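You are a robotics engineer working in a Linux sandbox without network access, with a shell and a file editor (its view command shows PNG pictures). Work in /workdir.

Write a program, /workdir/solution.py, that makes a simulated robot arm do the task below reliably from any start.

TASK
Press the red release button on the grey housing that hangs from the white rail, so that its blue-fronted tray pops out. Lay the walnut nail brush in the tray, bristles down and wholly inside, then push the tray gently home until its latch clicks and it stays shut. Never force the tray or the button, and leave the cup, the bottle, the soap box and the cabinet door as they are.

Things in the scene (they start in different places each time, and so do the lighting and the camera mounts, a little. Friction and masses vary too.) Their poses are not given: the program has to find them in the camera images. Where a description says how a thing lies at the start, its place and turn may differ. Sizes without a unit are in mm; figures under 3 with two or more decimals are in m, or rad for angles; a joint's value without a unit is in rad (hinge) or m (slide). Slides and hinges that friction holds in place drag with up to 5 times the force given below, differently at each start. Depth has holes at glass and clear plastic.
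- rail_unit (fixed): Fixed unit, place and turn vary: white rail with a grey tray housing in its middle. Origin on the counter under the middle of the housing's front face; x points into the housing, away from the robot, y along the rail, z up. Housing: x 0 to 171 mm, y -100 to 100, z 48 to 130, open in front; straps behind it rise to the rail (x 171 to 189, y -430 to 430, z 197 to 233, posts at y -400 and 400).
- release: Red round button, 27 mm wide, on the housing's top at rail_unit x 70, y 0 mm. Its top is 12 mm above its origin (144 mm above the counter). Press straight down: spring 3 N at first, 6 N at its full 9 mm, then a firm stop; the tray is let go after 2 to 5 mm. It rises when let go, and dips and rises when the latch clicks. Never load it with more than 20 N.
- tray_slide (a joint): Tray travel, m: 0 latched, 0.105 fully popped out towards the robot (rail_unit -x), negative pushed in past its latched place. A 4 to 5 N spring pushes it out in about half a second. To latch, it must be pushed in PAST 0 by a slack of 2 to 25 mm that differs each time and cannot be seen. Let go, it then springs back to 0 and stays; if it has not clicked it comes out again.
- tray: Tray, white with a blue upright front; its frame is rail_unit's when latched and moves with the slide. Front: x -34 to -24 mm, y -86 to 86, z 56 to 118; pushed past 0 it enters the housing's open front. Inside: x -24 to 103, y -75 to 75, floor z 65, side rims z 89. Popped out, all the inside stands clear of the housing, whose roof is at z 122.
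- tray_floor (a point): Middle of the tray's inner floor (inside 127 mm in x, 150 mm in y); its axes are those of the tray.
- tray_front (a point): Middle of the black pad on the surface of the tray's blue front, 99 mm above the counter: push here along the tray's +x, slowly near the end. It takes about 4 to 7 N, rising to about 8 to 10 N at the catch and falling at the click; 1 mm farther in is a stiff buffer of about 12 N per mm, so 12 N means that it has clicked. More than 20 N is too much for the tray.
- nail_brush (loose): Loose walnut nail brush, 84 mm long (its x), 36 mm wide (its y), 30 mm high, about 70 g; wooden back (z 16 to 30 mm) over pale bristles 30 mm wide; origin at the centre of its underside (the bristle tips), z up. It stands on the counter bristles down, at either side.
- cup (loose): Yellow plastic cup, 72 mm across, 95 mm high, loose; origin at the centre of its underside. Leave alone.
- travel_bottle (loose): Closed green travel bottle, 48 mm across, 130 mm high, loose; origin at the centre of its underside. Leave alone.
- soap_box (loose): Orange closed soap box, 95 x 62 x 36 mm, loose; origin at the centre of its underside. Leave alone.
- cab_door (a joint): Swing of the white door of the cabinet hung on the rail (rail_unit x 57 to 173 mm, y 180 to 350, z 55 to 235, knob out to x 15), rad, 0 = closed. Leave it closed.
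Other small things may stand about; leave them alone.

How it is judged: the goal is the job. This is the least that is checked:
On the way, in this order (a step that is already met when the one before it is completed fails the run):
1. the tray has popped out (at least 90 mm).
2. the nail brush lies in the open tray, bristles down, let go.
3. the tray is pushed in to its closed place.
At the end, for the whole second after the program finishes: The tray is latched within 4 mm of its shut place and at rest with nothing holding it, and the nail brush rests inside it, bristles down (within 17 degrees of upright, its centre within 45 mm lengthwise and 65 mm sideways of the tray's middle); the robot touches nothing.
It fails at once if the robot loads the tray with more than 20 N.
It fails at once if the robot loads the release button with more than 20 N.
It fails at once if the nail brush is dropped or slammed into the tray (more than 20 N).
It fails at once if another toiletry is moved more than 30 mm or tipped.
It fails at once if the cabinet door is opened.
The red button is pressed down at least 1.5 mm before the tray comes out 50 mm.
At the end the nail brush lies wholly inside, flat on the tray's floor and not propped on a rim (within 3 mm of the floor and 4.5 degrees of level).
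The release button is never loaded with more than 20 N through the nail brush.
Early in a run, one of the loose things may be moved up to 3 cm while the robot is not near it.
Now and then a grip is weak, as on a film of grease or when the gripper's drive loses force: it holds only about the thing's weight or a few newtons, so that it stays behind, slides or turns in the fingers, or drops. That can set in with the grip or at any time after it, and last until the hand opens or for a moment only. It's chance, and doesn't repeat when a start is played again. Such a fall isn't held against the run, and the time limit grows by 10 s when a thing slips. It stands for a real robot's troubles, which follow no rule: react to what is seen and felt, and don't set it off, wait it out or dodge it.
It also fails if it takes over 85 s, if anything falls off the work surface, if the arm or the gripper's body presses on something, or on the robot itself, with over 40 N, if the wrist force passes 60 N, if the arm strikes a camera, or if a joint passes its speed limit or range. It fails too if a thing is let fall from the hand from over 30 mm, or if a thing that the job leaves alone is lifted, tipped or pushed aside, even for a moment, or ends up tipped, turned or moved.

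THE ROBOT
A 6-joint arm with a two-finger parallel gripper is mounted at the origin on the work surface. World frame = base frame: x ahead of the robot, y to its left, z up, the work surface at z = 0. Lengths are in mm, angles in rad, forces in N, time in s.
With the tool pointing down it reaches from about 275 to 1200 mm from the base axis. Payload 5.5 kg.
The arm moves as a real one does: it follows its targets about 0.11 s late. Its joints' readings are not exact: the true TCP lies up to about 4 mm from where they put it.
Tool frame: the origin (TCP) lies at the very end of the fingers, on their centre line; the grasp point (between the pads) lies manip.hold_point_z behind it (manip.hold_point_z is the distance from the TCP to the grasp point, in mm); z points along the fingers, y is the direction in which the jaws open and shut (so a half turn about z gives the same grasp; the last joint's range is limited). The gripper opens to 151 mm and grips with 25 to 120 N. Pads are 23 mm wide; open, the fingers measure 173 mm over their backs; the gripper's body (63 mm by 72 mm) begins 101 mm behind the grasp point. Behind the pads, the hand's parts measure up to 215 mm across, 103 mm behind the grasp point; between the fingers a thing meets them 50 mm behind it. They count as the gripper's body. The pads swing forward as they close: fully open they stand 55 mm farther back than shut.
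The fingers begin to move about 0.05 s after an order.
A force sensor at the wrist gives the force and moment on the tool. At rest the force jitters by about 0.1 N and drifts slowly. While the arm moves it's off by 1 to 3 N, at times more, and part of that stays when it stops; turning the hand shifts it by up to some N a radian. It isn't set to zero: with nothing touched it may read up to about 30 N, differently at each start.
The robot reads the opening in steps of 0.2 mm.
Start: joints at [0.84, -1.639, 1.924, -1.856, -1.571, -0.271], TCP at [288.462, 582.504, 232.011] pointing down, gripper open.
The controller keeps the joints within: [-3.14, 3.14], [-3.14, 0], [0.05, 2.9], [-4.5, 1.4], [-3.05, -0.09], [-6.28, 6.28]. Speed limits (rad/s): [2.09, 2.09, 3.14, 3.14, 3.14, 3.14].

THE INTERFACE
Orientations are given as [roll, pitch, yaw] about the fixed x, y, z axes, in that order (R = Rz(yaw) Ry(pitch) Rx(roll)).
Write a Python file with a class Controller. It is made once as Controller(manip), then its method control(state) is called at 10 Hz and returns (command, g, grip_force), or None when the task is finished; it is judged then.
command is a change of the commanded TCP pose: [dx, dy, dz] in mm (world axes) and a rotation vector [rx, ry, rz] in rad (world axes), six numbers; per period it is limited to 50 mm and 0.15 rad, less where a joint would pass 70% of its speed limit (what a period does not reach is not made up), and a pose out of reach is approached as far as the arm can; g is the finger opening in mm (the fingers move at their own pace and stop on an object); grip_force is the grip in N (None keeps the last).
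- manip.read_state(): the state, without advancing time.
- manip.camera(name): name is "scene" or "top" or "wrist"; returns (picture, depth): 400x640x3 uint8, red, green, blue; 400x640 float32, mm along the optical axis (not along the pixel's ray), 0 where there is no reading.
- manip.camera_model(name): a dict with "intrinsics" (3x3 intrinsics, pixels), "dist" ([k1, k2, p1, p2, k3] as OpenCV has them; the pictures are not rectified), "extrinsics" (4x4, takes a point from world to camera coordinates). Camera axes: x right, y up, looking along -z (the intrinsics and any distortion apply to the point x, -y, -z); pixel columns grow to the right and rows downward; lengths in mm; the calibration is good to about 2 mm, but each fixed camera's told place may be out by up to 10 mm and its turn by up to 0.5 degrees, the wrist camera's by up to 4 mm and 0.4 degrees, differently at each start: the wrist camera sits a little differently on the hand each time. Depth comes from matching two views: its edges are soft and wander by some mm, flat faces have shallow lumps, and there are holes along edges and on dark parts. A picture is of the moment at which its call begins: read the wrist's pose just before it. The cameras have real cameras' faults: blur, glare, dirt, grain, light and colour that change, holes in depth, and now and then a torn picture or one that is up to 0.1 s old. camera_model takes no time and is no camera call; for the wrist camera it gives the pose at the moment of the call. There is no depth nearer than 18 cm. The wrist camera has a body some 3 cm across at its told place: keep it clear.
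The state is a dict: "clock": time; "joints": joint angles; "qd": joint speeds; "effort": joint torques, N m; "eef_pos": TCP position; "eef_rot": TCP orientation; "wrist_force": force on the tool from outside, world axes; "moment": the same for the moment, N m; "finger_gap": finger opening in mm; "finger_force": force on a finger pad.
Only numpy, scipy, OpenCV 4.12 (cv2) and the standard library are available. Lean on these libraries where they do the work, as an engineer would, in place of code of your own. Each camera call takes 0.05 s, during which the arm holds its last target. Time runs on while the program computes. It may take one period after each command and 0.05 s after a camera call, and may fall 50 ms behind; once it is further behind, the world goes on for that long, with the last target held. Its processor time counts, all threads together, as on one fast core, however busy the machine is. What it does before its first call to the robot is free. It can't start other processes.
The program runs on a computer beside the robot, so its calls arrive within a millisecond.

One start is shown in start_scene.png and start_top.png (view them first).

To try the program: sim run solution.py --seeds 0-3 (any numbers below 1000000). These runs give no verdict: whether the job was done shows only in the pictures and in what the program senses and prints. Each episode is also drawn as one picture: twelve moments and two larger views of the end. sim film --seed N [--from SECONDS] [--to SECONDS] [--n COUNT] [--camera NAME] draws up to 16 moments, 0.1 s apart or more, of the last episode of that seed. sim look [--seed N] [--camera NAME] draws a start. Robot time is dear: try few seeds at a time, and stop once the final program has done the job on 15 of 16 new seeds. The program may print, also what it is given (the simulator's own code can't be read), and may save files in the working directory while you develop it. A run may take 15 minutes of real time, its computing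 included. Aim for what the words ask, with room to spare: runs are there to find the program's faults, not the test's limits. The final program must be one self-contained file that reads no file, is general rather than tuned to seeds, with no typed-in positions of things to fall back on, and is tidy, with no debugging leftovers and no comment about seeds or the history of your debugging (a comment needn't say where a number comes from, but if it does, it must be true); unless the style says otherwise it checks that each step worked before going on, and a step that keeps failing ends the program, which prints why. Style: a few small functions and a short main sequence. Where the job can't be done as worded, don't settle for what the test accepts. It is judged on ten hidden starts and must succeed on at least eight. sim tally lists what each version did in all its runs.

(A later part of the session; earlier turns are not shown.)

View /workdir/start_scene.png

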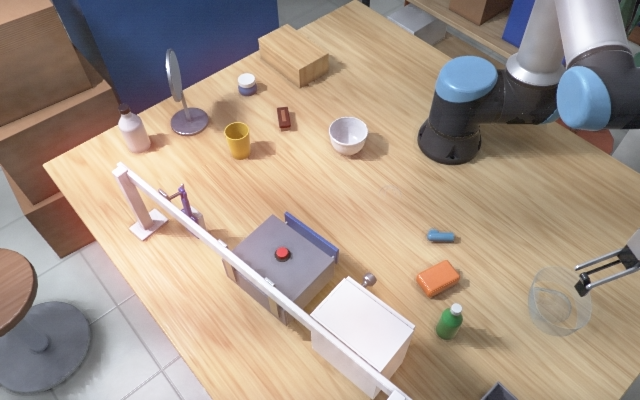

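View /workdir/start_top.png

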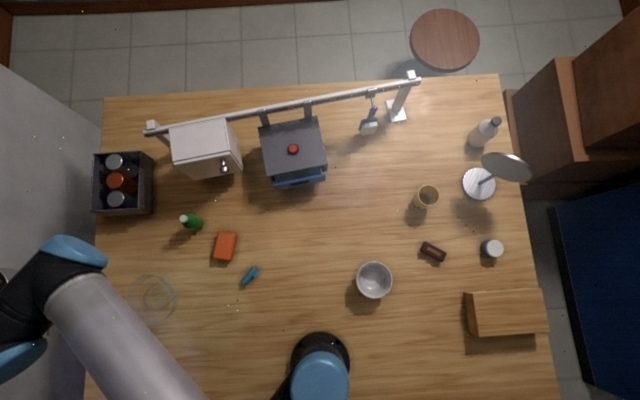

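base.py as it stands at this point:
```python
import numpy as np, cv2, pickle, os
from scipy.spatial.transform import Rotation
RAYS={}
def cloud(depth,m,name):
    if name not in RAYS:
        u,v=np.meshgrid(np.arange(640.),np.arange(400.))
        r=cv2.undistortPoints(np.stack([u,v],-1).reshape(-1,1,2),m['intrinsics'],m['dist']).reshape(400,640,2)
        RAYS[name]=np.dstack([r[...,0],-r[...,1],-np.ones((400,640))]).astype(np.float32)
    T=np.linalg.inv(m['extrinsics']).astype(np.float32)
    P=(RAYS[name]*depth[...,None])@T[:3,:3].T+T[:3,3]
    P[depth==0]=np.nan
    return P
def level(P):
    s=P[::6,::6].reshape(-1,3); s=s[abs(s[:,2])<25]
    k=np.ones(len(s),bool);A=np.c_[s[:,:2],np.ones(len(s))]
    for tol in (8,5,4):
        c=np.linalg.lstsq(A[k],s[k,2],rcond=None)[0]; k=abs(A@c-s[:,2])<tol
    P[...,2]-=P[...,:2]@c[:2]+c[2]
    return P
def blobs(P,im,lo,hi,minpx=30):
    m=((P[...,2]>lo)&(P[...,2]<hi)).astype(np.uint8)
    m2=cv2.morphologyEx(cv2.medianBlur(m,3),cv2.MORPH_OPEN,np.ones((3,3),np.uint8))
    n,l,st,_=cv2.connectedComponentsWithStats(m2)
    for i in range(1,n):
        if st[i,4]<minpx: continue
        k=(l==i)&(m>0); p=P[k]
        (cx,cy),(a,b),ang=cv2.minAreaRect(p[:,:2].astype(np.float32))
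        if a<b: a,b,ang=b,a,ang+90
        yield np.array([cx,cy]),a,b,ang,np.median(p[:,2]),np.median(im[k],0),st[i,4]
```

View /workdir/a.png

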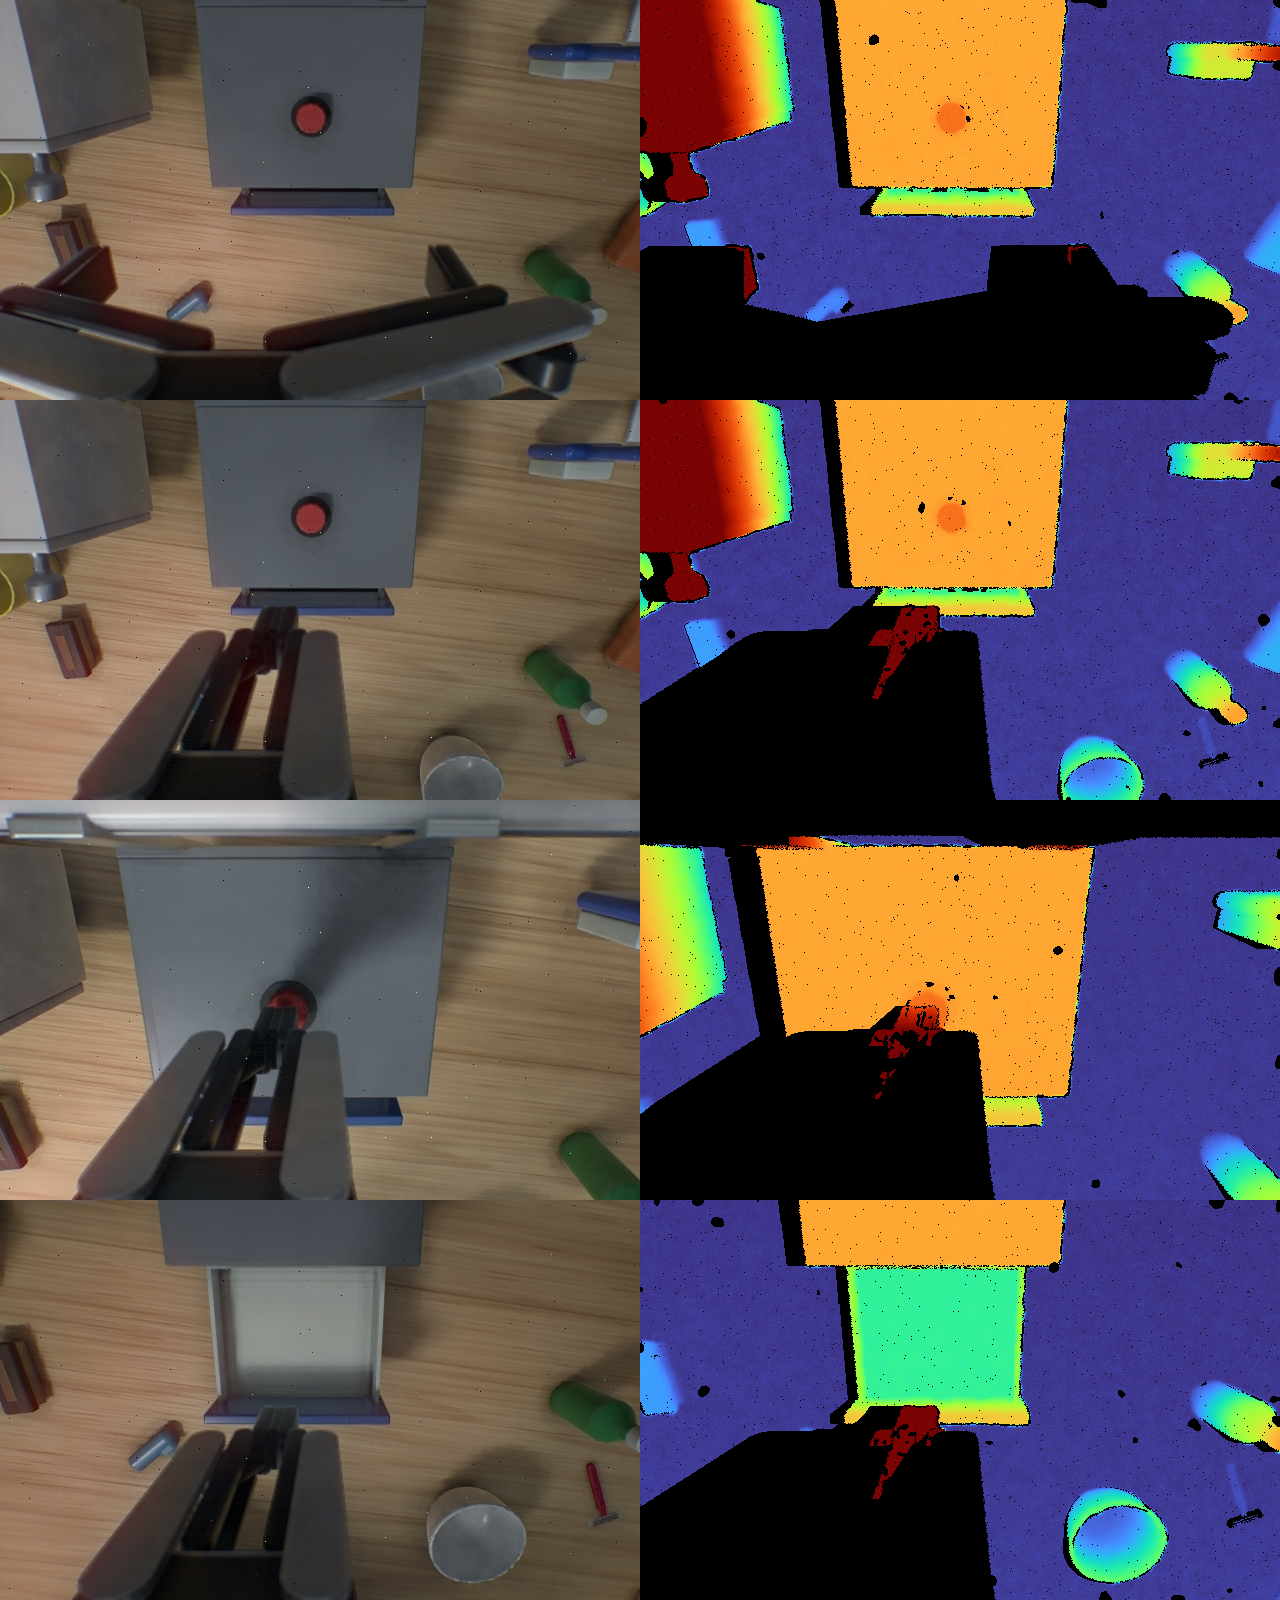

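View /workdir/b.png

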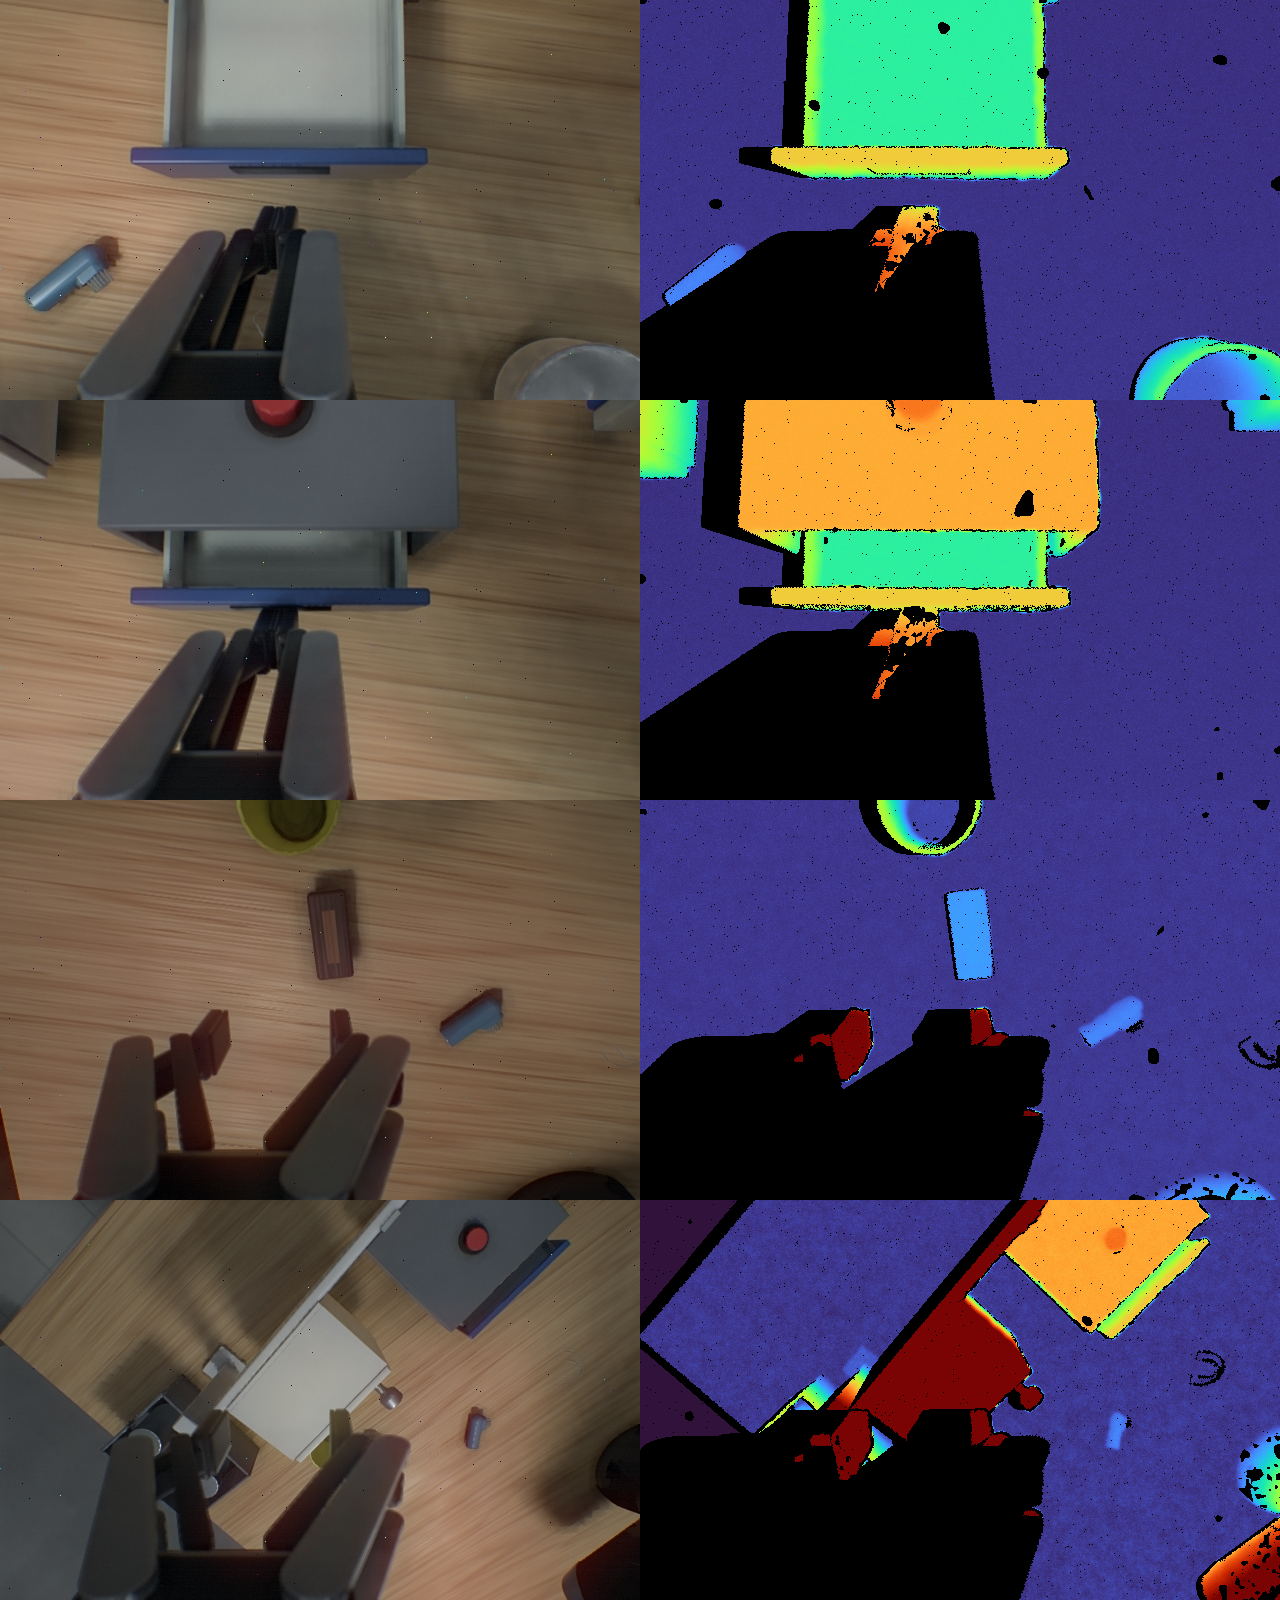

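```bash
cd /workdir; cat > t3.py <<'E'
from base import *
import glob
from scipy.optimize import least_squares
log,shots=pickle.load(open(glob.glob('ex/e1*')[0],'rb'))
def fk(q,d,a):
    T=np.diag([-1.,-1,1,1]);al=[np.pi/2,0,0,np.pi/2,-np.pi/2,0]
    for i in range(6):
        c,s,ca,sa=np.cos(q[i]),np.sin(q[i]),np.cos(al[i]),np.sin(al[i])
        T=T@np.array([[c,-s*ca,s*sa,a[i]*c],[s,c*ca,-c*sa,a[i]*s],[0,sa,ca,d[i]],[0,0,0,1]])
    return T
L=log[::8]
r=least_squares(lambda x:np.concatenate([fk(st['joints'],[x[0],0,0,x[1],x[2],x[3]],[0,x[4],x[5],0,0,0])[:3,3]-st['eef_pos'] for _,_,st in L]),[180,174,120,400,-612,-571])
print(r.x,abs(r.fun).max())
for t,c,st in log[::12]: print(t,st['joints'].round(2),st['eef_pos'].round())
rows=[]
for g in (0,60,105):
  tiles=[]
  Q=[]
  for k in ('hand%d_1'%g,'hand%d_0'%g):
    im,d,m,st,n=shots[k]; P=cloud(d,m,n).reshape(-1,3)
    R=Rotation.from_euler('xyz',st['eef_rot']).as_matrix(); q=(P-st['eef_pos'])@R
    s=(abs(q[:,:2])<140).all(1)&(q[:,2]<20)&(q[:,2]>-330); Q.append(q[s])
  for ax in (1,0):
    t=np.full((700,560,3),255,np.uint8)
    for v in range(-140,141,20): cv2.line(t,(280+2*v,0),(280+2*v,700),(200,200,200) if v else (0,0,0))
    for v in range(-320,1,20): cv2.line(t,(0,660+2*v),(560,660+2*v),(200,200,200) if v%100 else (0,0,0))
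    for q,c in zip(Q,((255,0,0),(0,0,255))):
        for p in q: cv2.circle(t,(int(280+2*p[ax]),int(660+2*p[2])),1,c,-1)
    tiles.append(t)
  rows.append(np.vstack(tiles))
cv2.imwrite('a.png',np.hstack(rows))
for k in ('shut','handw0','handw60','brush','handw105','open'):
    im,d,m,st,n=shots[k]; P=cloud(d,m,n).reshape(-1,3)
    R=Rotation.from_euler('xyz',st['eef_rot']).as_matrix(); q=(P-st['eef_pos'])@R
    q=q[(q[:,2]<15)&(abs(q[:,0])<40)]
    print(k,st['finger_gap'],len(q),np.percentile(q,[1,5,50,95,99],axis=0).T.round(1).tolist())
E
python3 t3.py
```

View /workdir/a.png

```text
[ 181.     174.     120.     399.762 -613.    -571.   ] 3.410605131648481e-13
 [ 0.84 -1.64  1.92 -1.86 -1.57 -0.27] [288. 583. 232.]
 [ 0.82 -1.68  1.83 -1.73 -1.57 -0.27] [294. 572. 301.]
 [ 0.11 -1.89  2.03 -1.7  -1.57 -0.32] [471. 225. 287.]
close [-0.19 -1.83  2.   -1.74 -1.57 -0.33] [548.  73. 280.]
close [-0.19 -1.83  2.   -1.74 -1.57 -0.33] [548.  73. 280.]
tobutton [-0.18 -1.75  2.07 -1.89 -1.57 -0.32] [575.  70. 206.]
press [-0.18 -1.68  2.11 -2.   -1.57 -0.32] [594.  67. 152.]
press [-0.18 -1.68  2.12 -2.01 -1.57 -0.32] [594.  67. 146.]
press [-0.18 -1.67  2.13 -2.03 -1.57 -0.32] [594.  67. 140.]
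press [-0.18 -1.67  2.13 -2.04 -1.57 -0.32] [594.  67. 134.]
up [-0.18 -1.69  2.1  -1.98 -1.57 -0.32] [594.  67. 164.]
up [-0.31 -2.05  2.22 -1.74 -1.57 -0.44] [435.  45. 230.]
topush [-1.03 -2.79  2.51 -1.45 -1.19 -1.14] [355.  34. 204.]
fast [-1.01 -2.84  2.7  -1.6  -1.2  -1.11] [357.  34.  99.]
fast [-0.77 -2.6   2.71 -1.94 -1.25 -0.86] [393.  39.  98.]
fast [-0.62 -2.4   2.7  -2.17 -1.29 -0.72] [428.  44.  98.]
fast [-0.52 -2.24  2.67 -2.33 -1.32 -0.62] [464.  49.  98.]
slow [-0.48 -2.17  2.65 -2.39 -1.33 -0.58] [481.  51.  98.]
slow [-0.47 -2.16  2.64 -2.4  -1.34 -0.57] [485.  52.  98.]
slow [-0.47 -2.15  2.64 -2.41 -1.34 -0.56] [488.  52.  98.]
slow [-0.46 -2.13  2.64 -2.42 -1.34 -0.56] [492.  53.  98.]
slow [-0.45 -2.12  2.63 -2.43 -1.34 -0.55] [496.  53.  98.]
back [-0.45 -2.11  2.63 -2.43 -1.34 -0.55] [497.  53.  98.]
back [-0.5  -2.2   2.66 -2.36 -1.33 -0.59] [474.  51.  98.]
back [-0.56 -2.3   2.68 -2.27 -1.31 -0.65] [450.  47.  99.]
rest [-0.56 -2.4   2.43 -1.92 -1.31 -0.66] [448.  47. 248.]
rest [ 0.4  -1.96  2.17 -1.82 -1.58  0.27] [356. 340. 236.]
rest [ 0.52 -1.82  2.16 -1.87 -1.55  0.39] [336. 402. 182.]
rest [ 0.52 -1.85  2.09 -1.77 -1.55  0.39] [336. 402. 234.]
rest [ 0.27 -1.66  1.66 -1.54 -1.58 -0.35] [553. 333. 384.]
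rest [ 0.2  -1.53  1.42 -1.43 -1.59 -0.66] [654. 300. 454.]
rest [ 0.2  -1.53  1.42 -1.43 -1.59 -0.66] [654. 300. 454.]
rest [ 0.2  -1.53  1.42 -1.43 -1.59 -0.66] [654. 300. 454.]
rest [ 0.2  -1.53  1.42 -1.42 -1.59 -0.63] [654. 300. 453.]
rest [ 0.17 -1.54  1.42 -1.43 -1.55  0.42] [654. 300. 454.]
rest [ 0.17 -1.55  1.44 -1.44 -1.54  0.88] [654. 300. 454.]
rest [ 0.17 -1.55  1.44 -1.44 -1.54  0.88] [654. 300. 453.]
rest [ 0.17 -1.55  1.44 -1.44 -1.54  0.88] [654. 300. 454.]
shut 0.0 2112 [[-11.4, -8.3, 9.7, 11.7, 12.1], [-19.5, -18.0, -8.8, 6.9, 8.2], [-65.7, -59.0, -41.6, -10.3, -0.3]]
handw0 0.0 2294 [[-11.5, -6.9, 9.5, 11.7, 12.1], [-19.7, -17.9, -8.1, 7.0, 9.2], [-63.0, -58.3, -41.4, -9.7, 2.2]]
handw60 59.989 2892 [[-19.5, -11.9, 8.1, 11.7, 12.1], [-54.0, -45.5, -33.6, 38.9, 54.6], [-68.7, -58.1, -41.5, -13.4, -3.9]]
brush 59.989 2963 [[-20.1, -11.5, 8.0, 11.7, 12.1], [-53.8, -44.6, -33.5, 38.8, 53.8], [-68.7, -57.7, -41.7, -13.2, -2.5]]
handw105 104.921 2507 [[-14.2, -9.8, 7.6, 10.9, 11.2], [-63.8, -62.2, -55.6, 56.9, 60.1], [-61.3, -59.1, -44.6, -25.4, -16.1]]
open 150.809 529 [[-24.0, -14.1, -2.7, 9.0, 9.7], [-98.0, -89.7, -78.7, 74.8, 83.3], [-67.2, -65.6, -60.1, -40.3, -21.9]]
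```

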